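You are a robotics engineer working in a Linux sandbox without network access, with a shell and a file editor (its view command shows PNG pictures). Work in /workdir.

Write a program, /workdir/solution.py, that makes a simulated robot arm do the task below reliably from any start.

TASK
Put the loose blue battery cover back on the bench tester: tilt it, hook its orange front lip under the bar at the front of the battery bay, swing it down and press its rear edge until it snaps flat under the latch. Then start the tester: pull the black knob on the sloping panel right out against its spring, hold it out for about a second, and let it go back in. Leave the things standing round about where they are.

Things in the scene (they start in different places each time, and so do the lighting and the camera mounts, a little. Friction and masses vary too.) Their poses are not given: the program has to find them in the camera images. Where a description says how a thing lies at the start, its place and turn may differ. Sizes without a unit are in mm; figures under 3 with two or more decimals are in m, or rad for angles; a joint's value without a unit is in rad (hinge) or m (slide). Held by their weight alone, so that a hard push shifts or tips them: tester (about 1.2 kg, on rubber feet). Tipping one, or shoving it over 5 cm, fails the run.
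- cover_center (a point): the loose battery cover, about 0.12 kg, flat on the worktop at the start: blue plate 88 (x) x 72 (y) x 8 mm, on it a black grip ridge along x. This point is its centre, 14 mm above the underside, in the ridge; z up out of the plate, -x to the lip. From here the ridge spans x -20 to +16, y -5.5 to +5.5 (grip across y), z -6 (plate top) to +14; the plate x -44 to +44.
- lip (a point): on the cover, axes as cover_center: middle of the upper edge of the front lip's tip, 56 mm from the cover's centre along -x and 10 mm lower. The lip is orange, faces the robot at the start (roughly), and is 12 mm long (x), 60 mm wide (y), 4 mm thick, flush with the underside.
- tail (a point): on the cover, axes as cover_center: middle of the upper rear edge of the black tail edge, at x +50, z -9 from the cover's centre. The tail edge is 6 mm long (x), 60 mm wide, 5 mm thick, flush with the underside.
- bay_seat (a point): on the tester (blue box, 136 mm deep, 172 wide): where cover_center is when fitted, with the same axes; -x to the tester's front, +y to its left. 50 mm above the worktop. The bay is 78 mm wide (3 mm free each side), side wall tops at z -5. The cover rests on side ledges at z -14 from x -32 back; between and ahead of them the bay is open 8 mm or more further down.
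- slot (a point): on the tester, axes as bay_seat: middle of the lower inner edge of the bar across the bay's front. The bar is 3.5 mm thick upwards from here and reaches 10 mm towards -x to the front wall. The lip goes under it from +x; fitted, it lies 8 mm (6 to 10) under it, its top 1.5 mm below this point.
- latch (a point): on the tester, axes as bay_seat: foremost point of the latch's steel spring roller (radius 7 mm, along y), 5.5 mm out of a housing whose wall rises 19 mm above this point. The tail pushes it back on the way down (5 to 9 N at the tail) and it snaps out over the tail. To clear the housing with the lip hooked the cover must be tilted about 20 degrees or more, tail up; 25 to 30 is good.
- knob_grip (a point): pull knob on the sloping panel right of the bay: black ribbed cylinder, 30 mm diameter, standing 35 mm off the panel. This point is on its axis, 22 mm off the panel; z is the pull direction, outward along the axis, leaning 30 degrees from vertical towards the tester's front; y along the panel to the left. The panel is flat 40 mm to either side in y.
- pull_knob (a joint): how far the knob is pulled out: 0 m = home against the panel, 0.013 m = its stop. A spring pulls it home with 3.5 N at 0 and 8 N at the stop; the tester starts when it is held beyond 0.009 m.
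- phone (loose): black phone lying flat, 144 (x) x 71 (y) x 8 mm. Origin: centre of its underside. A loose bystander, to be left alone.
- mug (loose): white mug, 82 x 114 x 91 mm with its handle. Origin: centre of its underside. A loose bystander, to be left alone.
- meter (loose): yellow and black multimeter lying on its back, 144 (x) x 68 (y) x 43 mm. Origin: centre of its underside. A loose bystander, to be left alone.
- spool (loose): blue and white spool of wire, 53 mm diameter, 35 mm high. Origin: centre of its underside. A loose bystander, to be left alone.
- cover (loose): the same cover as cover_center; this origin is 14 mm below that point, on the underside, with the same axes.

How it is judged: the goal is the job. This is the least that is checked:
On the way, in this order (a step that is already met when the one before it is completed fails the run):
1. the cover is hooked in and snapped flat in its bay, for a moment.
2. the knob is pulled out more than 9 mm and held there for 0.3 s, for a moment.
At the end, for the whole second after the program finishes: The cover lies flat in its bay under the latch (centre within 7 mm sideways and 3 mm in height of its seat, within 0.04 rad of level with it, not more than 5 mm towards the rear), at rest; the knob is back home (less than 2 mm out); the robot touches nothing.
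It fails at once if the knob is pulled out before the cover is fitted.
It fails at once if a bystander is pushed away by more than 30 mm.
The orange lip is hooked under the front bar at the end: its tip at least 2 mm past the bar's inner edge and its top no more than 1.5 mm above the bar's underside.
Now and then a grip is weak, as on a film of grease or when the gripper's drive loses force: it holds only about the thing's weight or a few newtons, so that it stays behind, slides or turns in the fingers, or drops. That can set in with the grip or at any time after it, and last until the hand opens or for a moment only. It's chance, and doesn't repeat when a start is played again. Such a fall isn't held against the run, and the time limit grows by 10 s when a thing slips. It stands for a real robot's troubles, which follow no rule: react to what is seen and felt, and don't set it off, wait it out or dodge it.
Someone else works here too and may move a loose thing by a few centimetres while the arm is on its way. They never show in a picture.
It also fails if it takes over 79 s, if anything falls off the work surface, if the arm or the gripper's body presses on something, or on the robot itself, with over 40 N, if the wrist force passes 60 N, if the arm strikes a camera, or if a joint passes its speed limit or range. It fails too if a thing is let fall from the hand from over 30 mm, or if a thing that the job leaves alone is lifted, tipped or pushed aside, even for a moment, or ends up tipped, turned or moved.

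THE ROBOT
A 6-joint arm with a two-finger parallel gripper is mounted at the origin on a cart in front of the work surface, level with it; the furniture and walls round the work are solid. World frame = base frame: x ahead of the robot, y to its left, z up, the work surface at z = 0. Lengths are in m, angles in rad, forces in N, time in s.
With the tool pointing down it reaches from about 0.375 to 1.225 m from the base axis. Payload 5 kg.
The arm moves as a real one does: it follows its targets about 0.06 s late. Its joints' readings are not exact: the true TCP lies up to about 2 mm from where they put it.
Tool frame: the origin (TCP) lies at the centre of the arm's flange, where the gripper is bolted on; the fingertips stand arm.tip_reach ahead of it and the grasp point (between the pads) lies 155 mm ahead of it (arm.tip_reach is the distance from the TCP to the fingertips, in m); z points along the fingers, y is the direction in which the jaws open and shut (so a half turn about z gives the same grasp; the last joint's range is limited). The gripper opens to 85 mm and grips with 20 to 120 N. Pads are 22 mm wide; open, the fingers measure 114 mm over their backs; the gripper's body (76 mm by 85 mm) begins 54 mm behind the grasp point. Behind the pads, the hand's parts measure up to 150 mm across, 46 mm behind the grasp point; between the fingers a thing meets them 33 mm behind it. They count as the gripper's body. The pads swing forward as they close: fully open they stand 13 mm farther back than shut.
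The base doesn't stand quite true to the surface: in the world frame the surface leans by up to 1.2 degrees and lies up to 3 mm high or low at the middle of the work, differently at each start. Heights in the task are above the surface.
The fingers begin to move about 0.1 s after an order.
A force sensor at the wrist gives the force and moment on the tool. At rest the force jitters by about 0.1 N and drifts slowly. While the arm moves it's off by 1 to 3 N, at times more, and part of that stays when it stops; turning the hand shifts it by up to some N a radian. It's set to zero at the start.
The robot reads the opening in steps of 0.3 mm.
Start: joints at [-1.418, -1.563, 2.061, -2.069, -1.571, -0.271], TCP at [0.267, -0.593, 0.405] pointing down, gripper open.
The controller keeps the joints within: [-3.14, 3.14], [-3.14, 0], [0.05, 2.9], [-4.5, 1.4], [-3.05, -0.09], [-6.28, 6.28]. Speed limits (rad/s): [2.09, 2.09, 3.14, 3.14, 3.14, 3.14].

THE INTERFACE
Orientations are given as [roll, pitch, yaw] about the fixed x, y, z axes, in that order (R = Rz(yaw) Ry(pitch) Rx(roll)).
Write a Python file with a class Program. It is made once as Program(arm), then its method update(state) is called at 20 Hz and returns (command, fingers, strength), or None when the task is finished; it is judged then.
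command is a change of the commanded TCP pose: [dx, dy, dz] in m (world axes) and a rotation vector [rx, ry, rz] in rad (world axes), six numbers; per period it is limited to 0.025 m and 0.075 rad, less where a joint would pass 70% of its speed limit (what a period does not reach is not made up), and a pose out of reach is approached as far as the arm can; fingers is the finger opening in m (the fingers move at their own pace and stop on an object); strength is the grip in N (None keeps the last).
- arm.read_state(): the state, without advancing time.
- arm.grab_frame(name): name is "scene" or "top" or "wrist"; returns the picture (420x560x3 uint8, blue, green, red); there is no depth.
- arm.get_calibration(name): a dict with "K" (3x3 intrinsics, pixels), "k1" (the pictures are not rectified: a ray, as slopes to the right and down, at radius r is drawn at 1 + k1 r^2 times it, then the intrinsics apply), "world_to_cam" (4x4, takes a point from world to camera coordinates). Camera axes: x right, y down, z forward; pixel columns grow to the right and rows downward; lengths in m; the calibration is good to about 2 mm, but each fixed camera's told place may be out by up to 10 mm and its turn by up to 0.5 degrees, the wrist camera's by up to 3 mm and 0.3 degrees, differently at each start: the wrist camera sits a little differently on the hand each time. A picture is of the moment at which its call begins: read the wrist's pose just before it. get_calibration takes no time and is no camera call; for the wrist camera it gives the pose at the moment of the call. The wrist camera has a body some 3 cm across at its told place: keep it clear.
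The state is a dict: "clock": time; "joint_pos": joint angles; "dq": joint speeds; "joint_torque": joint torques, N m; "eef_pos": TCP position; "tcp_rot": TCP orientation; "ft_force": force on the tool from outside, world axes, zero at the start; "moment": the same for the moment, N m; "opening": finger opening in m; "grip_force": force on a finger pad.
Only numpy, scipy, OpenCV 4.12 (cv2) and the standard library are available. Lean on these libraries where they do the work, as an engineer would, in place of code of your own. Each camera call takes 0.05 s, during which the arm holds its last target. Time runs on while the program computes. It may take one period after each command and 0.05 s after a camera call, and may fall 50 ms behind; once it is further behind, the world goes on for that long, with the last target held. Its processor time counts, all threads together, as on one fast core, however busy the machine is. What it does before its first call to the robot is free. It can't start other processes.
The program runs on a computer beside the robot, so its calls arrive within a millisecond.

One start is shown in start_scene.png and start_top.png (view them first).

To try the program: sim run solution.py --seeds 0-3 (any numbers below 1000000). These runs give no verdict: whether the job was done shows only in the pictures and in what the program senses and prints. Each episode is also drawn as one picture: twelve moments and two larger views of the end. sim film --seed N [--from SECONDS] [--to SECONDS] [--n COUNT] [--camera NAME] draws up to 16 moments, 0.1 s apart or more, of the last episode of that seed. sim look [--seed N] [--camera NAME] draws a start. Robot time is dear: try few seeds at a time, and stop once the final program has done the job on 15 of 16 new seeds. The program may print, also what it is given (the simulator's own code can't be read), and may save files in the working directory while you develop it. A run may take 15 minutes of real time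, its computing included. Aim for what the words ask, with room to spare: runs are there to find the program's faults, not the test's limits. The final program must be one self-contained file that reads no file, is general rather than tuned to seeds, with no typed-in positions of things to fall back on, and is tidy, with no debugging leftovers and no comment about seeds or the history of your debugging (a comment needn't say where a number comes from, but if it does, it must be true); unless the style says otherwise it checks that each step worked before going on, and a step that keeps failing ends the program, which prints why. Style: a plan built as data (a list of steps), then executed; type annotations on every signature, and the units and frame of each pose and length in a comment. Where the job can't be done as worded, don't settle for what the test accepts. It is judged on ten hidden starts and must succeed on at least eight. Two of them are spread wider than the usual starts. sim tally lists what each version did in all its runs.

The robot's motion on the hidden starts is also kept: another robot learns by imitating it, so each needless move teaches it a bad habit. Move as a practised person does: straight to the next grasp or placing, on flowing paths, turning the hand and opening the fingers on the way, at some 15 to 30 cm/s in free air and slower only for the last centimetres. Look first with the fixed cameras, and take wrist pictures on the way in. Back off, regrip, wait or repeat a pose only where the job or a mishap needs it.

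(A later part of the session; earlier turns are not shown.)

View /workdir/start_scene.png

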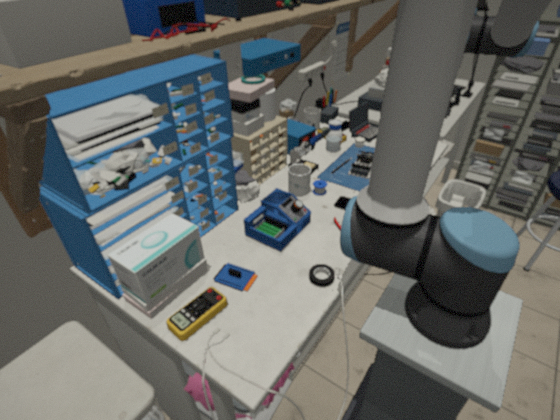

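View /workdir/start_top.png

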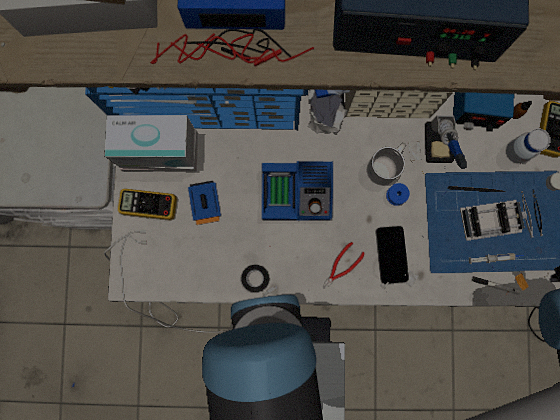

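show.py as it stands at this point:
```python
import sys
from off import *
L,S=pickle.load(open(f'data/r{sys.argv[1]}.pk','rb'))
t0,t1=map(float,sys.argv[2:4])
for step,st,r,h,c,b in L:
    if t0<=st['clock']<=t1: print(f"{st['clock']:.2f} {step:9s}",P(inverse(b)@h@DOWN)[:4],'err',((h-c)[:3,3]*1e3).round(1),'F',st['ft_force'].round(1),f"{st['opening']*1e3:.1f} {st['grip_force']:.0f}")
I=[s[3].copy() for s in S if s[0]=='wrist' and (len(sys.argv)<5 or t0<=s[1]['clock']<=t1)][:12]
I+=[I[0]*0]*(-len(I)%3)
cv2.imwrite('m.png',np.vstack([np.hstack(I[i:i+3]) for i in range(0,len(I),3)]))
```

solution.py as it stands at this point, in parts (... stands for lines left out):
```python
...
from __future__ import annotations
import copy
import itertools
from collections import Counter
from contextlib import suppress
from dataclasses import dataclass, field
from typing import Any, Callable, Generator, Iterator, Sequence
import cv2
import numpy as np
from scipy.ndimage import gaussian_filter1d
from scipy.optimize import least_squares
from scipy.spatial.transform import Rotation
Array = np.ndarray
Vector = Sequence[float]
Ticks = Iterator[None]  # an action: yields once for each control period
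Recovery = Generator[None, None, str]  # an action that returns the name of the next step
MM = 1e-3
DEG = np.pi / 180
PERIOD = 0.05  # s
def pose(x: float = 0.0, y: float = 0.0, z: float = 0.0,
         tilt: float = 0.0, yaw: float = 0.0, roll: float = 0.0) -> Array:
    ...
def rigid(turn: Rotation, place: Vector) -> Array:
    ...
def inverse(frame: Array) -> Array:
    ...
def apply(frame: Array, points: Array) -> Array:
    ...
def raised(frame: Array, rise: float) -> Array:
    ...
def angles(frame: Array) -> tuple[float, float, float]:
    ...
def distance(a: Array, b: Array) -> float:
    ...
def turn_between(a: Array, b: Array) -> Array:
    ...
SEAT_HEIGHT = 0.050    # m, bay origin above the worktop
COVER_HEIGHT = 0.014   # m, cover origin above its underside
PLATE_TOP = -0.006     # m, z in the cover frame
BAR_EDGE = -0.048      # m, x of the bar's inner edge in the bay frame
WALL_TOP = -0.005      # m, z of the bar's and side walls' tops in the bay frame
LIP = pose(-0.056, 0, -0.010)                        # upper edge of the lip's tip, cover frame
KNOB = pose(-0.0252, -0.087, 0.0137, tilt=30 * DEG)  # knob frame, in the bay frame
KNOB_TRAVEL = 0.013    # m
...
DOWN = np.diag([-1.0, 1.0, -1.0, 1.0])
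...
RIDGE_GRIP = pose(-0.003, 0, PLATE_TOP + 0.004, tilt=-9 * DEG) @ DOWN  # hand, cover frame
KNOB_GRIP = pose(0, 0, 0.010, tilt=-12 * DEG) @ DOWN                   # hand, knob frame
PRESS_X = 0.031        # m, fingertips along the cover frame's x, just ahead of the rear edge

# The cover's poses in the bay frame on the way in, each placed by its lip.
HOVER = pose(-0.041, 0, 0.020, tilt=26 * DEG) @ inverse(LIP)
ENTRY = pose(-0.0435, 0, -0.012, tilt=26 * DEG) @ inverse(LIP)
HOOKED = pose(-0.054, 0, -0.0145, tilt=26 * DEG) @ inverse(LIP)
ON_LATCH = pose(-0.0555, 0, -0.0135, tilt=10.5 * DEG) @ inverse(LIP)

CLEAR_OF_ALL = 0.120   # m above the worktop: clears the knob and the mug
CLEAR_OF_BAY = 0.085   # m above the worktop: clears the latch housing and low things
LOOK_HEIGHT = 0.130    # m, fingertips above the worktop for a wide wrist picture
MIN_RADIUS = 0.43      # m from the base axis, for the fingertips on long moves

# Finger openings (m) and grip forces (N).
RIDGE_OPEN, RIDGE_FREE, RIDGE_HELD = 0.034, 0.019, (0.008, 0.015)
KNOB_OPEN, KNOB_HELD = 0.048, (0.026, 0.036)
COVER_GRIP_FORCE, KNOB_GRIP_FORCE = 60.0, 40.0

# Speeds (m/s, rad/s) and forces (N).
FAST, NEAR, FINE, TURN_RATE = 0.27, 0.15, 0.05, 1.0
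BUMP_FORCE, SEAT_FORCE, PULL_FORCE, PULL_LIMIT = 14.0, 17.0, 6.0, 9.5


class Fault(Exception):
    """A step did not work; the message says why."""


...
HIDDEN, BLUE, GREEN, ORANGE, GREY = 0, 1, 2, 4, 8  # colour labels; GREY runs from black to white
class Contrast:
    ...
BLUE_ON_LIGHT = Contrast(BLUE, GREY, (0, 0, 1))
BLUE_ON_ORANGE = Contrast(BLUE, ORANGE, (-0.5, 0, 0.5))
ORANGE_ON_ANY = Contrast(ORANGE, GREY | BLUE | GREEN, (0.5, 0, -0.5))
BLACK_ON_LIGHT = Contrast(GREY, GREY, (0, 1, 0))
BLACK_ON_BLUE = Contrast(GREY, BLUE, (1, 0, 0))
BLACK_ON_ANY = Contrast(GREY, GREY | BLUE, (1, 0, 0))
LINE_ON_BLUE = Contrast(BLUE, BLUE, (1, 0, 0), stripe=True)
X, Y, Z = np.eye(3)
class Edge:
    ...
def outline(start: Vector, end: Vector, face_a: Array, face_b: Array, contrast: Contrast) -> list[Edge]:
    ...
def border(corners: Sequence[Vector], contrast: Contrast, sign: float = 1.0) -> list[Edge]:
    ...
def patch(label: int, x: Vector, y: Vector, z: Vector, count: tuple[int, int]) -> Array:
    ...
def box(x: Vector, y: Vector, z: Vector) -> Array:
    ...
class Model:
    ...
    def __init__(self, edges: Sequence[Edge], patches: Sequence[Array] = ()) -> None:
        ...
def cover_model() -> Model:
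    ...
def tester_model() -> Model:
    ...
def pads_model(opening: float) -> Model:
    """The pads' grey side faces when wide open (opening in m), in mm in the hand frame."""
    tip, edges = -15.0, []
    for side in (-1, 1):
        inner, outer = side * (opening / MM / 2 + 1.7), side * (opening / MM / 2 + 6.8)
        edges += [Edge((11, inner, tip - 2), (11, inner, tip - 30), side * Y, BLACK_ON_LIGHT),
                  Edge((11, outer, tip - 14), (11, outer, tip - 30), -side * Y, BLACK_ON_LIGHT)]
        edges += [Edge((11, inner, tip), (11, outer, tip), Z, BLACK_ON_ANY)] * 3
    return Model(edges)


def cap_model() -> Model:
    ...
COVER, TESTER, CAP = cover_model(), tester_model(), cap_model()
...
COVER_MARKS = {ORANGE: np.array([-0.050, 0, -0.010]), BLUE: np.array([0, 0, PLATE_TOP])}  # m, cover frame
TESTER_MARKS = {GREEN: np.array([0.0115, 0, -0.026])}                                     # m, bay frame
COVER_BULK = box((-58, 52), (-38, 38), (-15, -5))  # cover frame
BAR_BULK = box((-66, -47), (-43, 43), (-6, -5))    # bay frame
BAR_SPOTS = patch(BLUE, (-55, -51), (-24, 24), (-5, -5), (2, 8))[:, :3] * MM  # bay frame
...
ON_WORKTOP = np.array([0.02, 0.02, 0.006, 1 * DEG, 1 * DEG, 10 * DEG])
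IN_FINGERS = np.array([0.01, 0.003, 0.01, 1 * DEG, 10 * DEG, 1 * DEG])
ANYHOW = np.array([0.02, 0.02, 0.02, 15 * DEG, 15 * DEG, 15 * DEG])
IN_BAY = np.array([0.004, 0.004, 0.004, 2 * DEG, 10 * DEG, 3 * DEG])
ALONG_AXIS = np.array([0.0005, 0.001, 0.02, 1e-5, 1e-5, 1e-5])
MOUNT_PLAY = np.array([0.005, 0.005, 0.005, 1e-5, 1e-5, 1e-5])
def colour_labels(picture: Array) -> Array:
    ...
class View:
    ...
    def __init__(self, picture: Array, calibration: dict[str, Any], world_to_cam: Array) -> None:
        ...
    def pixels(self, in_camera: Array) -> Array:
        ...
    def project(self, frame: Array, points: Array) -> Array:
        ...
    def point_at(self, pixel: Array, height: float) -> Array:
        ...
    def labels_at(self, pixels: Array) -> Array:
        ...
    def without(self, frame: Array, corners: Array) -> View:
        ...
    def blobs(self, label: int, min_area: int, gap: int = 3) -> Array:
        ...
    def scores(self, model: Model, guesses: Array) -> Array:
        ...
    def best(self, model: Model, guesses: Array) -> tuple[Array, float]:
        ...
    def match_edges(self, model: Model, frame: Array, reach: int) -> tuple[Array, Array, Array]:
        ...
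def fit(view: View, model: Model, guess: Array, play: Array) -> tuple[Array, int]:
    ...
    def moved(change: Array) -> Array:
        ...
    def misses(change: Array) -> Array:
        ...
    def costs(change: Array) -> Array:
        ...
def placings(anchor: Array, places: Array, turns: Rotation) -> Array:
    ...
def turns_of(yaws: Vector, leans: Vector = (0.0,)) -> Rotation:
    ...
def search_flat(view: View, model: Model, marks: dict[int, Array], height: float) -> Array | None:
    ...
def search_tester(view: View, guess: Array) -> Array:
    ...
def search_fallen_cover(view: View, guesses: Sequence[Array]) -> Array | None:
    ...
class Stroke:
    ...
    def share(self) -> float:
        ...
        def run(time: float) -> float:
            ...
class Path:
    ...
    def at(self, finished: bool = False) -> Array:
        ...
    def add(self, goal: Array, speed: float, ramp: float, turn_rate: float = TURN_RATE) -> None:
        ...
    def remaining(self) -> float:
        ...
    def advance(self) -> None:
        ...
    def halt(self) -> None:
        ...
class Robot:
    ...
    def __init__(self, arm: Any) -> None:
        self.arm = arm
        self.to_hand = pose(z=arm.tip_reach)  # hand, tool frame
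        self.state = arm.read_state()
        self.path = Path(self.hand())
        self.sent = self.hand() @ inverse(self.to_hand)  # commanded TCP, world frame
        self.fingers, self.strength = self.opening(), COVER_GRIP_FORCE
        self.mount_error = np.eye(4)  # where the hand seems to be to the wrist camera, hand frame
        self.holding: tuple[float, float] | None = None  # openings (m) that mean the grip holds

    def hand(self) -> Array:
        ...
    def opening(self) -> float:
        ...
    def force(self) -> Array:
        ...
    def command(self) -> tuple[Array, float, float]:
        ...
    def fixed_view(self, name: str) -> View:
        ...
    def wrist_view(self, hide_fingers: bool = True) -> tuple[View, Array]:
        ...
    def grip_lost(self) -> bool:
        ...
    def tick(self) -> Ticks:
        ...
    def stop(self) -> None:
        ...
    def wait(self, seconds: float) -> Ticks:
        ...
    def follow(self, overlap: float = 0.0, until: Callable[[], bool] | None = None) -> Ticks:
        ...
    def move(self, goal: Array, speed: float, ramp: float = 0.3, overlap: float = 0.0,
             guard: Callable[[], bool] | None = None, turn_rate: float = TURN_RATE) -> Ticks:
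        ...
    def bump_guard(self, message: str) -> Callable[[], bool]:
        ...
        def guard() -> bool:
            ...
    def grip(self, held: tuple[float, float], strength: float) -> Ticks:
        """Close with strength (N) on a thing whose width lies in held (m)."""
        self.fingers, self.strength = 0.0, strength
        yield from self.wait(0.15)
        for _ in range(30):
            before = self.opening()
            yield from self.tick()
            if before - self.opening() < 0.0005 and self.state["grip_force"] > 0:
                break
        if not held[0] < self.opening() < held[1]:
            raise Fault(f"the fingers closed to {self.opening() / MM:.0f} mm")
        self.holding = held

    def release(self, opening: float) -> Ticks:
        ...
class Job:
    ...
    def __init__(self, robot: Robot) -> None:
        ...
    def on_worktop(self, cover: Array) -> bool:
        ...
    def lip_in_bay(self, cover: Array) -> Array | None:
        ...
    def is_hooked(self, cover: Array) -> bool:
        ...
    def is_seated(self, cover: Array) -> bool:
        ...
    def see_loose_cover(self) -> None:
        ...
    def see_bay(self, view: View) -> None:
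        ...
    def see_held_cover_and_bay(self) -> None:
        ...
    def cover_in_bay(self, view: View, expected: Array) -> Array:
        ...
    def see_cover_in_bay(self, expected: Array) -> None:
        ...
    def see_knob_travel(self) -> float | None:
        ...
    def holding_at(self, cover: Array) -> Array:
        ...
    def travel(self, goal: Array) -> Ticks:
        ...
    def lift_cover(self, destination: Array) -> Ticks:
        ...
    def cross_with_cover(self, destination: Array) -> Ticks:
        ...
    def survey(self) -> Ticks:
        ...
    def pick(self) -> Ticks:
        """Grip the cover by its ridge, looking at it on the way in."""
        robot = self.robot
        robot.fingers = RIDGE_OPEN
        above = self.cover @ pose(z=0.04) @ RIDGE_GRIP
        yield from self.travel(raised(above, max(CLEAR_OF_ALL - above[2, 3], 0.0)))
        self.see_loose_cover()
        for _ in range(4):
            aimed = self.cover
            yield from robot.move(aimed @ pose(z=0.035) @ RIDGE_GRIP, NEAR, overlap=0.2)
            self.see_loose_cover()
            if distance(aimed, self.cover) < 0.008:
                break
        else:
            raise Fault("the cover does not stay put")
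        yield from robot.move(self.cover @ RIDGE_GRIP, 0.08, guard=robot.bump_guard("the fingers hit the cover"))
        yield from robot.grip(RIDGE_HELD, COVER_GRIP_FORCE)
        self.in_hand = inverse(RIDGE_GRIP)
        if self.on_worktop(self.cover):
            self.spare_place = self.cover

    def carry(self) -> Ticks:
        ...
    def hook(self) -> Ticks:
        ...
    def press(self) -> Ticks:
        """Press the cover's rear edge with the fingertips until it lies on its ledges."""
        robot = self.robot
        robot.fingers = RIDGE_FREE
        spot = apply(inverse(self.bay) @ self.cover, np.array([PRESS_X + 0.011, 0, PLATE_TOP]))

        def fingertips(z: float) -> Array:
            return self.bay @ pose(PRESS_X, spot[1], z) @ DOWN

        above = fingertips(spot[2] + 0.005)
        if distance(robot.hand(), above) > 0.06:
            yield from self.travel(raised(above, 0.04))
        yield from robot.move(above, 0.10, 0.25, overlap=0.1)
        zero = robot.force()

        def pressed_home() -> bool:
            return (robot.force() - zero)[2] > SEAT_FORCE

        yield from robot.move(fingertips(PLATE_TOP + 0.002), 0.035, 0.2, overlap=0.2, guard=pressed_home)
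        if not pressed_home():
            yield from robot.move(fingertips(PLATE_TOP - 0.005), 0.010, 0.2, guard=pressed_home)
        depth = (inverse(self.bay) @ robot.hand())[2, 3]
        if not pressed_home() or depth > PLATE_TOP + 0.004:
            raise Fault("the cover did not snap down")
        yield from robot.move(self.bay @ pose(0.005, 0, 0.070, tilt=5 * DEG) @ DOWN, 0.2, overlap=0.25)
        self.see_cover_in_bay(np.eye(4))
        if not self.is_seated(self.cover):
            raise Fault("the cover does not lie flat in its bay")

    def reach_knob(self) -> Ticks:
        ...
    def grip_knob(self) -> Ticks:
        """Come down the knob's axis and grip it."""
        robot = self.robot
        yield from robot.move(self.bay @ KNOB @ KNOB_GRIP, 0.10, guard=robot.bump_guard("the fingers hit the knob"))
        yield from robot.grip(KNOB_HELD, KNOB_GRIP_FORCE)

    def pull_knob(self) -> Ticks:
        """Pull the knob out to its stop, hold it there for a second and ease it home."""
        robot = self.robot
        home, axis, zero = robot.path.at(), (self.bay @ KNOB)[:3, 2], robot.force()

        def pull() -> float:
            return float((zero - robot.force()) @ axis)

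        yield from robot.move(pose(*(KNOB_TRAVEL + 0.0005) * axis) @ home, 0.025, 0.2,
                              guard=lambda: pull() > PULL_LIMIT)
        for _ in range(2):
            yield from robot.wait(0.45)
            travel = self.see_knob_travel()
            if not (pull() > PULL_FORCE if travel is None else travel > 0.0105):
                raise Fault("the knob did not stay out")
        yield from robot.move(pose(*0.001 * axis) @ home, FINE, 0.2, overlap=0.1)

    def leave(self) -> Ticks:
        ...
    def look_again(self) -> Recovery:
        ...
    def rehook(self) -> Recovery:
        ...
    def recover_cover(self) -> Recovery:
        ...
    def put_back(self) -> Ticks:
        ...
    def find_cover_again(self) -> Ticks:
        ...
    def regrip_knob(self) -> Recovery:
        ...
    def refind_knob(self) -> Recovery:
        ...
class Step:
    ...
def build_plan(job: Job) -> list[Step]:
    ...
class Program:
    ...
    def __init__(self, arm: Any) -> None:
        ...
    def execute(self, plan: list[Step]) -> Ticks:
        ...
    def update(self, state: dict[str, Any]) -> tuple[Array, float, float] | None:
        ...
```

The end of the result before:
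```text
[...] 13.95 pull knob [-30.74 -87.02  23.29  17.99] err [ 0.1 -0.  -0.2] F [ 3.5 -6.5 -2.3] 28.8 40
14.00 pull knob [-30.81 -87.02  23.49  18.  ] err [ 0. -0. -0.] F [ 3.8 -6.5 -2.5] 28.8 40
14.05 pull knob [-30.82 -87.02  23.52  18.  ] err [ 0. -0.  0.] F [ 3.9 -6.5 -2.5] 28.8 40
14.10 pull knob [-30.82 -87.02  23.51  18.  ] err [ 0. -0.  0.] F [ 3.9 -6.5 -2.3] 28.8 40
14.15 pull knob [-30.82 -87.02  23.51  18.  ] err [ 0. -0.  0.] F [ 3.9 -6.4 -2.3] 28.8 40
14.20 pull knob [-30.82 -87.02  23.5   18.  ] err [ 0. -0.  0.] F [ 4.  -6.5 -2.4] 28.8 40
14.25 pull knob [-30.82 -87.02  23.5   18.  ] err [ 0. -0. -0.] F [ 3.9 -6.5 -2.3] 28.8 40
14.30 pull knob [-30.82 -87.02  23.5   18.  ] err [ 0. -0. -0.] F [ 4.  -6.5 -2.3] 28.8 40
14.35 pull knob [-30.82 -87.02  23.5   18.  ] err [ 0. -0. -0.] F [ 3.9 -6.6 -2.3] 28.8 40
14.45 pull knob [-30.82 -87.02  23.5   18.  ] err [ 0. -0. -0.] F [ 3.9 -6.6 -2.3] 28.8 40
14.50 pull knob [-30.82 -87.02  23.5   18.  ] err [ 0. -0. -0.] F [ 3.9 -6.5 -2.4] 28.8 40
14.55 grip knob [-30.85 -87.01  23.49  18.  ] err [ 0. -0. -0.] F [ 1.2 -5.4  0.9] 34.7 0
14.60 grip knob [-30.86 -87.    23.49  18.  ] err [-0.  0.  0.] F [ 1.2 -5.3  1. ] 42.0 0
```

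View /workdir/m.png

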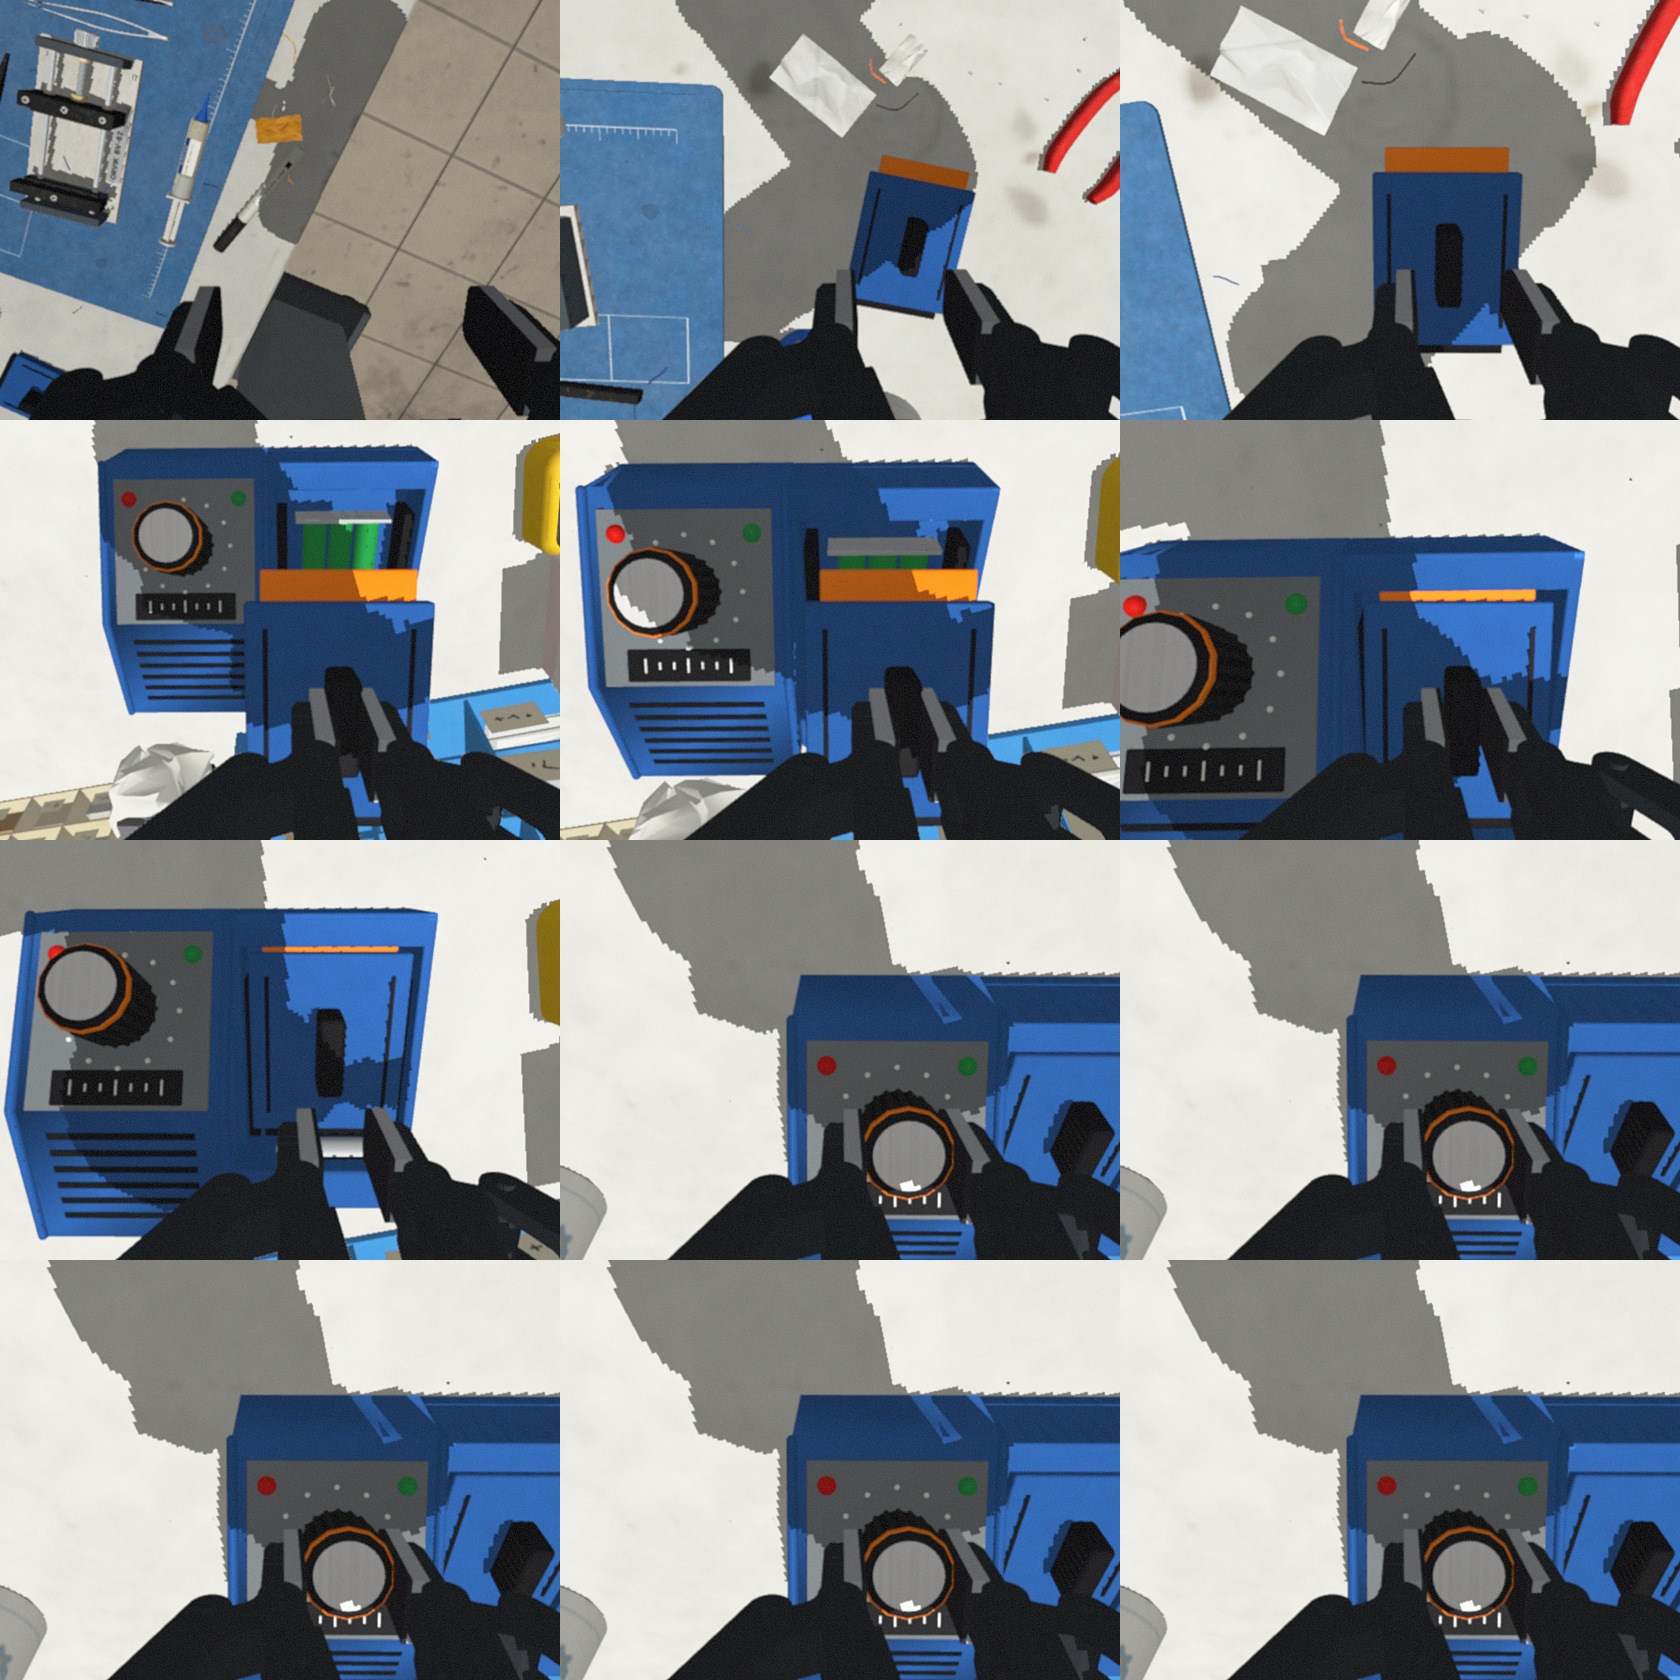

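```bash
cd /workdir; python3 - <<'E'
s=open('solution.py').read()
def R(a,b):
    global s
    assert s.count(a)==1,a
    s=s.replace(a,b)
R("tip, edges = -15.0","tip, edges = -17.8")
R("pose(-0.0555, 0, -0.0135, tilt=10.5","pose(-0.0555, 0, -0.014, tilt=12")
R("60.0, 40.0","60.0, 30.0")
R("BUMP_FORCE, SEAT_FORCE, PULL_FORCE, PULL_LIMIT = 14.0, 17.0, 6.0, 9.5","""BUMP_FORCE = 14.0                    # more than this is a collision
SEAT_FORCE, JAM_FORCE = 10.0, 25.0   # the cover is down on its ledges; it will not go down
PULL_FORCE, STOP_FORCE = 6.8, 8.8    # the knob is well out; it has met its stop""")
R('''        yield from robot.move(self.cover @ RIDGE_GRIP, 0.08, guard=robot.bump_guard("the fingers hit the cover"))
''','''        grip, zero = self.cover @ RIDGE_GRIP, robot.force()

        def touching() -> bool:
            return bool(np.linalg.norm(robot.force() - zero) > SEAT_FORCE)

        yield from robot.move(grip, 0.08, guard=touching)
        if touching():
            if distance(robot.hand(), grip) > 0.005:
                raise Fault("the fingers hit the cover")
            yield from robot.move(raised(robot.hand(), 0.002), FINE, 0.1)
''')
a=s.index("        def pressed_home");b=s.index("        yield from robot.move(self.bay @ pose(0.005")
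s=s[:a]+'''        def seated() -> bool:
            push, height = (robot.force() - zero)[2], (inverse(self.bay) @ robot.hand())[2, 3] - PLATE_TOP
            if push > JAM_FORCE and height > 0.004:
                raise Fault("the cover does not snap down")
            return push > JAM_FORCE or (push > SEAT_FORCE and height < 0.002)

        yield from robot.move(fingertips(PLATE_TOP + 0.002), 0.035, 0.2, overlap=0.15, guard=seated)
        if not seated():
            yield from robot.move(fingertips(PLATE_TOP - 0.004), 0.008, 0.15, guard=seated)
'''+s[b:]
R('''        yield from robot.grip(KNOB_HELD, KNOB_GRIP_FORCE)
''','''        yield from robot.grip(KNOB_HELD, KNOB_GRIP_FORCE)
''')
R('''        yield from self.wait(0.15)
        for _ in range(30):''','''        yield from self.wait(0.1)
        self.unloaded_force = self.force()
        for _ in range(30):''')
R("        self.holding: tuple","        self.unloaded_force = self.force()  # N, world axes: the reading just before the last grip\n        self.holding: tuple")
R("home, axis, zero = robot.path.at(), (self.bay @ KNOB)[:3, 2], robot.force()","home, axis = robot.path.at(), (self.bay @ KNOB)[:3, 2]")
R("(zero - robot.force()) @ axis","(robot.unloaded_force - robot.force()) @ axis")
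R('''        yield from robot.move(pose(*(KNOB_TRAVEL + 0.0005) * axis) @ home, 0.025, 0.2,
                              guard=lambda: pull() > PULL_LIMIT)
        for _ in range(2):
            yield from robot.wait(0.45)
''','''        yield from robot.move(pose(*(KNOB_TRAVEL - 0.0005) * axis) @ home, 0.03, 0.2, overlap=0.1)
        yield from robot.move(pose(*(KNOB_TRAVEL + 0.002) * axis) @ home, 0.005, 0.1,
                              guard=lambda: pull() > STOP_FORCE)
        for _ in range(2):
            yield from robot.wait(0.4)
''')
open('solution.py','w').write(s)
E
cat solution.py harness.txt > dev.py; sim run dev.py --seeds 1-3
```

```text
seed 1: ran (16.45 s)
  peaks (forces smoothed over 0.04 s; joint_speed as a share of its limit): {'wrist_N': 18.03, 'joint_speed': 0.46}
  printed:
    mount [-1.  -1.7 -0.6] id 54346_28396 cover [ 444.7 -218.    14.    -0.    12.     0. ] bay [492.9  -4.9  50.   -0.   12.    0. ]
    2.00 loose_cove [ 451.9 -232.5   13.    -0.2   13.4   -0.4] [37, 95] 0.045
    2.70 loose_cove [ 451.7 -232.7   14.6   -0.4   13.6   -0.1] [106] 0.029
    5.45 held_cover [ 0.1  0.1 -0.6 -1.2  0.1 -0.2] [501.3 -19.9  49.2  -1.5  12.3  -0.6] [78, 261] 0.061
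    6.05 held_cover [ 0.1  0.1 -0.6 -1.4  0.2 -0.3] [501.3 -19.7  49.4  -1.5  12.2  -0.7] [78, 229] 0.062
    8.00 cover_in_b [-2.4 -0.6  5.4 11.9 -0.4 -0.1] [-55.1  -0.2 -15.9] [500.8 -19.   50.4  -0.8  12.7  -0.6] [130, 20] 0.059
    10.10 cover_in_b [-0.9 -0.7 -1.3  0.2 -0.1 -0. ] [-56.8  -0.7 -11.5] [500.9 -19.4  50.3  -0.9  12.7  -0.6] [206, 51] 0.061
    13.40 knob_trave 0.011913836784258308 [118, 23, 23] 0.062
    13.85 knob_trave 0.011884979656457573 [117, 23, 23] 0.062
    done: the cover is fitted and the knob was pulled
seed 2: ran (17.3 s)
  peaks (forces smoothed over 0.04 s; joint_speed as a share of its limit): {'wrist_N': 17.84, 'joint_speed': 0.43}; upsets: ['cover was moved 19 mm at 1.8 s']
  printed:
    mount [-2.3  0.6  0.6] id 54346_28396 cover [ 477.8 -276.5   14.    -0.    -3.     0. ] bay [532.5  49.5  50.   -0.  -12.    0. ]
    2.30 loose_cove [ 487.4 -289.7    9.1    0.3   -4.2   -0.5] [37, 128] 0.033
    3.00 loose_cove [ 486.9 -290.1    9.6    0.4   -3.9   -0.2] [106] 0.028
    6.20 held_cover [-0.   0.4 -0.1 -1.3 -0.  -0.3] [523.8  45.8  50.6  -0.2 -12.4   0.2] [84, 252] 0.056
    6.80 held_cover [-0.   0.4 -0.2 -1.3 -0.  -0.4] [523.4  45.2  50.3  -0.4 -12.5   0.2] [82, 232] 0.055
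    8.75 cover_in_b [-2.5 -0.4  5.6 12.2 -0.4 -0.1] [-55.1  -0.1 -16.1] [523.2  45.7  51.5   0.3 -12.1   0.2] [153, 21] 0.051
    10.95 cover_in_b [-0.2 -0.3 -1.3 -0.4  0.2  0.2] [-56.3  -0.4 -10.9] [523.1  45.6  52.    0.3 -12.1   0. ] [236, 53] 0.053
    14.25 knob_trave 0.01162105749712361 [104, 22, 21] 0.061
    14.70 knob_trave 0.01161434436236991 [103, 21, 21] 0.069
    done: the cover is fitted and the knob was pulled
seed 3: ran (16.35 s)
  peaks (forces smoothed over 0.04 s; joint_speed as a share of its limit): {'wrist_N': 17.57, 'joint_speed': 0.43}; upsets: ['cover was moved 25 mm at 1.2 s']
  printed:
    mount [ 0.3  0.4 -1.5] id 54346_28396 cover [ 407.8 -197.8   14.    -0.    42.     0. ] bay [499.1  30.3  50.   -0.    6.    0. ]
    1.80 loose_cove [ 395.9 -170.5    9.     0.3   40.5   -0.2] [40, 80] 0.042
    2.55 loose_cove [ 395.9 -170.7    9.3    1.2   40.4   -0.6] [106] 0.040
    5.35 held_cover [ 0.1  0.1 -0.9 -1.4  0.  -0.4] [499.4  36.2  48.1   0.7   5.7  -0.5] [85, 228] 0.053
    5.95 held_cover [ 0.1  0.2 -0.9 -1.5  0.1 -0.6] [499.1  36.7  48.1   0.7   5.5  -0.8] [82, 229] 0.057
    7.90 cover_in_b [-2.  -0.5  5.8 12.  -0.5 -0.1] [-54.7  -0.1 -15.6] [498.7  37.2  49.1   1.4   6.   -0.7] [143, 21] 0.060
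    10.00 cover_in_b [-0.6 -0.4 -1.1 -0.3  0.  -0.2] [-56.7  -0.5 -10.7] [498.7  36.8  49.    1.3   6.1  -0.8] [226, 56] 0.048
    13.30 knob_trave 0.01170970570114313 [108, 22, 22] 0.054
    13.75 knob_trave 0.011783517599729287 [108, 21, 21] 0.057
    done: the cover is fitted and the knob was pulled
seed 1 drawn, picture: /workdir/pics/film_6_1.png
seed 2 drawn, picture: /workdir/pics/film_6_2.png
seed 3 drawn, picture: /workdir/pics/film_6_3.png
3 run
```

```bash
cd /workdir; sed -i "s/def id(s).*/def id(s): return hashlib.md5(SNAP[0][2]['world_to_cam'].tobytes()).hexdigest()[:4]/" harness.txt; mv data/r54346_28396.pk data/rs3.pk; python3 show.py s3 7.4 9.8 | cut -c1-120;python3 show.py s3 11.5 14.8 | cut -c1-120
```

View /workdir/pics/film_6_3.png

```text
7.40 hook      [ 1.03 -0.27 24.95 18.33] err [0.3 0.  5.2] F [-1.5  0.  -2. ] 9.3 61
7.45 hook      [ 0.75 -0.34 22.   18.3 ] err [0.2 0.  3.2] F [-1.5 -0.2 -2.2] 9.3 61
7.50 hook      [ 0.51 -0.39 19.86 18.28] err [ 0.4 -0.1  1.4] F [-1.5 -0.  -2.4] 9.3 61
7.55 hook      [ 0.3  -0.42 18.72 18.28] err [ 1.2 -0.3  0.5] F [-1.2 -0.2 -2.1] 9.3 61
7.60 hook      [-0.14 -0.43 18.23 18.28] err [ 2.4 -0.5  0.4] F [-1.1 -0.2 -1.7] 9.3 61
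7.65 hook      [-1.06 -0.43 17.98 18.29] err [ 3.5 -0.8  0.7] F [-1.1 -0.3 -1.6] 9.3 61
7.70 hook      [-2.55 -0.43 17.67 18.3 ] err [ 4.  -0.9  0.8] F [-1.1  0.  -1.8] 9.3 61
7.75 hook      [-4.47 -0.42 17.24 18.3 ] err [ 3.7 -0.8  0.8] F [-1.3 -0.1 -2. ] 9.3 61
7.80 hook      [-6.49 -0.41 16.75 18.29] err [ 2.7 -0.6  0.7] F [-1.9  0.1 -1.6] 9.3 61
7.85 hook      [-8.24 -0.4  16.23 18.22] err [ 1.3 -0.3  0.7] F [-2.4 -0.1 -1.9] 9.3 61
7.90 hook      [-9.41 -0.39 15.74 18.  ] err [-0.   0.   0.9] F [-2.7 -0.1 -1.9] 9.3 61
7.95 hook      [-9.92 -0.32 15.16 17.53] err [-0.9  0.3  1.2] F [-2.5  0.1 -1.8] 9.3 61
8.00 hook      [-9.86 -0.34 14.49 16.76] err [-1.2  0.3  1.5] F [-2.   0.1 -1.5] 9.3 61
8.05 hook      [-9.48 -0.36 13.69 15.73] err [-1.3  0.3  1.7] F [-1.8  0.3 -1.4] 9.3 61
8.10 hook      [-8.98 -0.38 12.8  14.52] err [-1.2  0.3  1.9] F [-1.2 -0.1 -0.9] 9.3 61
8.15 hook      [-8.44 -0.39 11.87 13.25] err [-1.1  0.3  1.9] F [-1.3 -0.3 -1.4] 9.3 61
8.20 hook      [-7.93 -0.39 10.91 11.97] err [-1.   0.2  2. ] F [-1.4 -0.1 -1.4] 9.3 61
8.25 hook      [-7.48 -0.4   9.91 10.69] err [-1.   0.2  2. ] F [-1.5  0.2 -1.5] 9.3 61
8.30 hook      [-7.06 -0.4   8.83  9.39] err [-0.9  0.2  1.9] F [-1.6  0.3 -1.5] 9.3 61
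8.35 hook      [-6.62 -0.4   7.86  8.11] err [-0.9  0.2  1.8] F [-1.4  0.1 -1.5] 9.3 61
8.40 hook      [-6.17 -0.41  6.94  6.9 ] err [-0.7  0.1  1.5] F [-0.9 -0.  -1.6] 9.3 61
8.45 hook      [-5.73 -0.42  6.2   5.86] err [-0.4  0.1  1.1] F [-0.5 -0.5 -1.7] 9.3 61
8.50 hook      [-5.38 -0.44  5.64  5.09] err [-0.1 -0.   0.7] F [-0.7 -0.5 -1.7] 9.3 61
8.55 hook      [-5.18 -0.44  5.25  4.61] err [ 0.1 -0.1  0.3] F [-0.8 -0.1 -1.7] 9.3 61
8.60 hook      [-5.13 -0.44  5.05  4.39] err [ 0.1 -0.1  0.1] F [-1.  -0.2 -1.7] 9.3 61
8.65 hook      [-5.2  -0.43  4.95  4.32] err [ 0.1 -0.  -0. ] F [-1.3 -0.2 -1.6] 9.3 61
8.70 hook      [-5.26 -0.42  4.92  4.31] err [ 0.  -0.  -0.1] F [-1.4 -0.1 -1.5] 9.3 61
8.75 press     [-5.02 -0.76  3.76  3.58] err [-0.2  0.  -0.1] F [-1.5 -0.1 -0.1] 15.2 0
8.85 press     [-4.97 -0.77  3.81  3.58] err [-1.2  0.3 -0.4] F [-1.5 -0.1 -0.1] 18.9 0
8.90 press     [-4.79 -0.75  3.84  3.55] err [-3.4  0.7 -1. ] F [-1.9  0.1 -0.3] 18.9 0
8.95 press     [-3.85 -0.73  4.07  3.43] err [-6.1  1.3 -1.8] F [-2.6  0.2 -0.6] 18.9 0
9.00 press     [-1.69 -0.72  4.63  3.19] err [-8.6  1.9 -2.5] F [-3.   0.3 -0.3] 18.9 0
9.05 press     [ 1.81 -0.71  5.52  2.83] err [-9.8  2.2 -3. ] F [-2.2 -0.1 -0.2] 18.9 0
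9.10 press     [ 6.35 -0.72  6.82  2.4 ] err [-10.1   2.2  -3. ] F [-1.9 -0.2 -0. ] 18.9 0
9.15 press     [11.27 -0.73  8.22  1.94] err [-10.    2.2  -2.9] F [-1.  -0.6 -0.3] 18.9 0
9.20 press     [16.2  -0.73  9.59  1.47] err [-9.3  2.  -2.7] F [-1.   0.2 -0.7] 18.9 0
9.25 press     [21.01 -0.74 10.91  1.  ] err [-7.6  1.6 -2.2] F [-0.9  0.2 -0.1] 18.9 0
9.30 press     [25.33 -0.75 12.12  0.6 ] err [-5.   1.1 -1.4] F [-0.3 -0.4  0.2] 18.9 0
9.35 press     [28.63 -0.76 13.09  0.3 ] err [-2.3  0.5 -0.4] F [ 0.  -0.1  0.6] 18.9 0
9.40 press     [30.54 -0.77 13.58  0.12] err [-0.5  0.   0.6] F [-0.4 -0.1  0.5] 18.9 0
9.45 press     [31.25 -0.76 13.6   0.05] err [ 0.2 -0.1  1.8] F [-0.9 -0.1  0.3] 18.9 0
9.50 press     [31.32 -0.74 13.07  0.03] err [ 0.3 -0.1  3. ] F [-1.3 -0.2  0.3] 18.9 0
9.55 press     [31.21 -0.72 11.93  0.02] err [ 0.2 -0.1  3.6] F [-1.3 -0.1  0.2] 18.9 0
9.60 press     [31.13 -0.72 10.36  0.01] err [ 0.1 -0.   3.7] F [-1.3 -0.4  0. ] 18.9 0
9.65 press     [31.06 -0.72  8.6   0.01] err [ 0.  -0.   3.7] F [-1.1 -0.3  0.2] 18.9 0
9.70 press     [31.03 -0.72  6.82  0.  ] err [ 0.  -0.   3.7] F [-1.1 -0.3  0.2] 18.9 0
9.75 press     [31.05 -0.71  5.08  0.01] err [ 0.  -0.   3.7] F [-0.3 -0.2  2.6] 18.9 1
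9.80 press     [31.29 -0.72  3.48  0.04] err [ 0.3 -0.1  3.9] F [ 0.3 -0.3  2. ] 18.9 1
11.50 reach knob [-28.27 -49.18  66.43  12.33] err [16.3 15.4  1.3] F [-1.8  0.1 -0.4] 47.9 0
11.55 reach knob [-34.48 -58.18  65.82  13.68] err [14.8 14.1  1.2] F [-1.6 -0.4  0.2] 47.9 0
11.60 grip knob [-40.39 -66.67  65.2   14.94] err [12.2 11.7  1. ] F [-2.4 -0.7 -0.4] 47.9 0
11.65 grip knob [-45.57 -74.02  64.61  16.04] err [8.4 8.8 1.4] F [-2.7 -1.  -0.6] 47.9 0
11.70 grip knob [-49.51 -79.76  63.99  16.9 ] err [4.2 5.8 2.5] F [-3.  -0.4 -0.3] 47.9 0
11.75 grip knob [-51.81 -83.7   63.04  17.5 ] err [0.1 3.3 4.2] F [-2.8 -0.4  0.2] 47.9 0
11.80 grip knob [-52.36 -85.94  61.37  17.83] err [-3.   1.7  6.2] F [-3.1 -0.5  0.4] 47.9 0
11.85 grip knob [-51.31 -86.88  58.95  17.99] err [-4.5  1.1  8. ] F [-2.1 -0.6  0.6] 47.9 0
11.90 grip knob [-49.35 -87.08  55.55  18.03] err [-5.1  1.   8.9] F [-1.9 -0.2  0.6] 47.9 0
11.95 grip knob [-46.91 -87.1   51.51  18.03] err [-5.2  1.   9.2] F [-1.3 -0.   0.8] 47.9 0
12.00 grip knob [-44.4  -87.07  47.18  18.02] err [-5.2  1.   9.2] F [-1.4 -0.2  0.3] 47.9 0
12.05 grip knob [-41.9  -87.05  42.79  18.01] err [-5.1  1.1  9.1] F [-1.4 -0.  -0.1] 47.9 0
12.10 grip knob [-39.41 -87.03  38.42  18.01] err [-5.   1.   8.8] F [-1.5  0.2 -0.4] 47.9 0
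12.15 grip knob [-36.94 -87.02  34.11  18.  ] err [-4.4  0.9  7.8] F [-1.1  0.3 -0.4] 47.9 0
12.20 grip knob [-34.66 -87.02  30.07  17.99] err [-3.5  0.7  6. ] F [-1.  -0.4 -0.4] 47.9 0
12.25 grip knob [-32.78 -87.02  26.69  17.98] err [-2.3  0.5  3.9] F [-0.8 -0.2 -0.9] 47.9 0
12.30 grip knob [-31.45 -87.02  24.26  17.97] err [-1.2  0.2  1.9] F [-1.  -0.2 -0.6] 47.9 0
12.35 grip knob [-30.67 -87.01  22.85  17.97] err [-0.5  0.1  0.5] F [-1.  -0.1 -0.5] 47.9 0
12.40 grip knob [-30.34 -87.01  22.32  17.97] err [-0.1  0.  -0. ] F [-1.3 -0.  -0.2] 47.9 0
12.45 grip knob [-30.25 -87.    22.23  17.98] err [-0.   0.  -0.1] F [-1.3 -0.1 -0.3] 47.9 0
12.50 grip knob [-30.23 -86.99  22.26  17.99] err [-0.   0.  -0.1] F [-1.4 -0.2 -0.2] 47.9 0
12.55 grip knob [-30.21 -86.99  22.3   17.99] err [-0.   0.  -0.1] F [-1.4 -0.2 -0.3] 42.0 0
12.60 grip knob [-30.21 -86.99  22.33  18.  ] err [-0.  0. -0.] F [-1.5 -0.1 -0.2] 34.7 0
12.65 grip knob [-30.14 -87.16  22.43  18.01] err [ 0.  -0.2  0.1] F [-10.5  -3.1  11.3] 28.8 31
12.70 pull knob [-30.14 -87.21  22.48  18.01] err [ 0.1 -0.2  0. ] F [-9.4 -2.3  9. ] 28.8 31
12.75 pull knob [-30.15 -87.22  22.5   18.01] err [ 0.3 -0.3 -0.3] F [-8.5 -2.3  7.7] 28.8 31
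12.80 pull knob [-30.24 -87.23  22.57  18.  ] err [ 0.7 -0.4 -1.2] F [-4.2 -3.1  1.8] 28.8 30
12.85 pull knob [-30.53 -87.19  22.87  17.99] err [ 1.1 -0.4 -2.1] F [ 0.1 -2.9 -3.9] 28.8 30
12.90 pull knob [-31.03 -87.14  23.62  17.98] err [ 1.4 -0.4 -2.6] F [ 0.3 -2.8 -4.4] 28.8 30
12.95 pull knob [-31.71 -87.1   24.73  17.98] err [ 1.4 -0.4 -2.8] F [ 0.6 -2.8 -4.7] 28.8 30
13.00 pull knob [-32.49 -87.07  25.97  17.97] err [ 1.4 -0.4 -2.9] F [ 0.5 -2.2 -5.4] 28.8 30
13.05 pull knob [-33.28 -87.04  27.24  17.97] err [ 1.4 -0.3 -2.9] F [ 0.7 -1.6 -5.9] 28.8 30
13.10 pull knob [-34.09 -87.    28.5   17.96] err [ 1.3 -0.3 -2.9] F [ 0.8 -1.3 -6.4] 28.8 30
13.15 pull knob [-34.89 -86.97  29.75  17.96] err [ 1.1 -0.2 -2.7] F [ 0.9 -1.1 -6.9] 28.8 30
13.20 pull knob [-35.67 -86.93  30.95  17.95] err [ 0.7 -0.1 -2.1] F [ 0.5 -0.8 -7.6] 28.8 30
13.25 pull knob [-36.32 -86.9   31.91  17.95] err [ 0.2  0.1 -1.3] F [ 0.1 -0.2 -7.8] 28.8 30
13.30 pull knob [-36.72 -86.88  32.52  17.94] err [-0.1  0.1 -0.9] F [ 0.1 -0.1 -7.9] 28.8 30
13.35 pull knob [-36.92 -86.87  32.8   17.94] err [-0.2  0.2 -0.8] F [ 0.3 -0.3 -8.5] 28.8 30
13.40 pull knob [-37.05 -86.87  32.97  17.94] err [-0.2  0.2 -0.9] F [ 0.5 -0.5 -8.3] 28.8 30
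13.45 pull knob [-37.18 -86.87  33.15  17.93] err [-0.2  0.2 -0.9] F [ 0.4 -0.5 -8.5] 28.8 30
13.50 pull knob [-37.31 -86.86  33.34  17.93] err [-0.2  0.2 -0.9] F [ 0.5 -0.3 -8.5] 28.8 30
13.55 pull knob [-37.44 -86.86  33.55  17.93] err [-0.2  0.2 -0.9] F [ 0.4 -0.3 -8.6] 28.8 30
13.60 pull knob [-37.57 -86.86  33.75  17.93] err [-0.2  0.2 -0.9] F [ 0.4 -0.4 -8.6] 28.8 30
13.65 pull knob [-37.7  -86.85  33.96  17.93] err [-0.2  0.2 -1. ] F [ 0.6 -0.2 -8.6] 28.8 30
13.70 pull knob [-37.83 -86.85  34.17  17.93] err [-0.2  0.2 -1. ] F [ 0.6 -0.3 -8.8] 28.8 30
13.75 pull knob [-37.96 -86.85  34.38  17.93] err [-0.2  0.2 -0.9] F [ 0.6 -0.2 -8.9] 28.8 30
13.80 pull knob [-38.09 -86.85  34.58  17.93] err [-0.3  0.2 -0.8] F [ 0.6 -0.2 -8.9] 28.8 30
13.85 pull knob [-38.18 -86.85  34.76  17.93] err [-0.4  0.3 -0.6] F [ 0.6 -0.3 -8.9] 28.8 30
13.90 pull knob [-38.22 -86.85  34.83  17.93] err [-0.5  0.3 -0.5] F [ 0.7 -0.2 -8.9] 28.8 30
13.95 pull knob [-38.24 -86.84  34.83  17.93] err [-0.5  0.3 -0.5] F [ 0.6 -0.2 -9. ] 28.8 30
14.00 pull knob [-38.25 -86.85  34.82  17.92] err [-0.5  0.3 -0.5] F [ 0.6 -0.3 -9. ] 28.8 30
14.05 pull knob [-38.25 -86.85  34.82  17.92] err [-0.5  0.3 -0.5] F [ 0.7 -0.2 -8.8] 28.8 30
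14.10 pull knob [-38.25 -86.85  34.82  17.92] err [-0.5  0.3 -0.5] F [ 0.6 -0.3 -8.8] 28.8 30
14.15 pull knob [-38.25 -86.85  34.82  17.92] err [-0.5  0.3 -0.5] F [ 0.5 -0.2 -8.8] 28.8 30
14.20 pull knob [-38.25 -86.85  34.82  17.92] err [-0.5  0.3 -0.5] F [ 0.5 -0.3 -8.9] 28.8 30
14.25 pull knob [-38.25 -86.85  34.82  17.92] err [-0.5  0.3 -0.5] F [ 0.6 -0.2 -8.8] 28.8 30
14.35 pull knob [-38.25 -86.85  34.81  17.92] err [-0.5  0.3 -0.5] F [ 0.5 -0.2 -8.8] 28.8 30
14.40 pull knob [-38.25 -86.85  34.82  17.92] err [-0.5  0.3 -0.5] F [ 0.5 -0.2 -8.9] 28.8 30
14.45 pull knob [-38.25 -86.85  34.82  17.92] err [-0.5  0.3 -0.5] F [ 0.6 -0.2 -8.9] 28.8 30
14.50 pull knob [-38.25 -86.85  34.81  17.92] err [-0.5  0.3 -0.5] F [ 0.5 -0.3 -8.9] 28.8 30
14.55 pull knob [-38.25 -86.85  34.81  17.92] err [-0.5  0.3 -0.5] F [ 0.5 -0.2 -8.9] 28.8 30
14.60 pull knob [-38.25 -86.85  34.81  17.92] err [-0.5  0.3 -0.5] F [ 0.5 -0.2 -8.9] 28.8 30
14.65 pull knob [-38.25 -86.85  34.81  17.92] err [-0.5  0.3 -0.5] F [ 0.5 -0.3 -8.8] 28.8 30
14.70 pull knob [-38.25 -86.85  34.81  17.92] err [-0.6  0.3 -0.4] F [ 0.5 -0.2 -8.8] 28.8 30
14.80 pull knob [-38.24 -86.84  34.8   17.92] err [-1.   0.4  0.3] F [ 0.4 -0.2 -8.8] 28.8 30
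```

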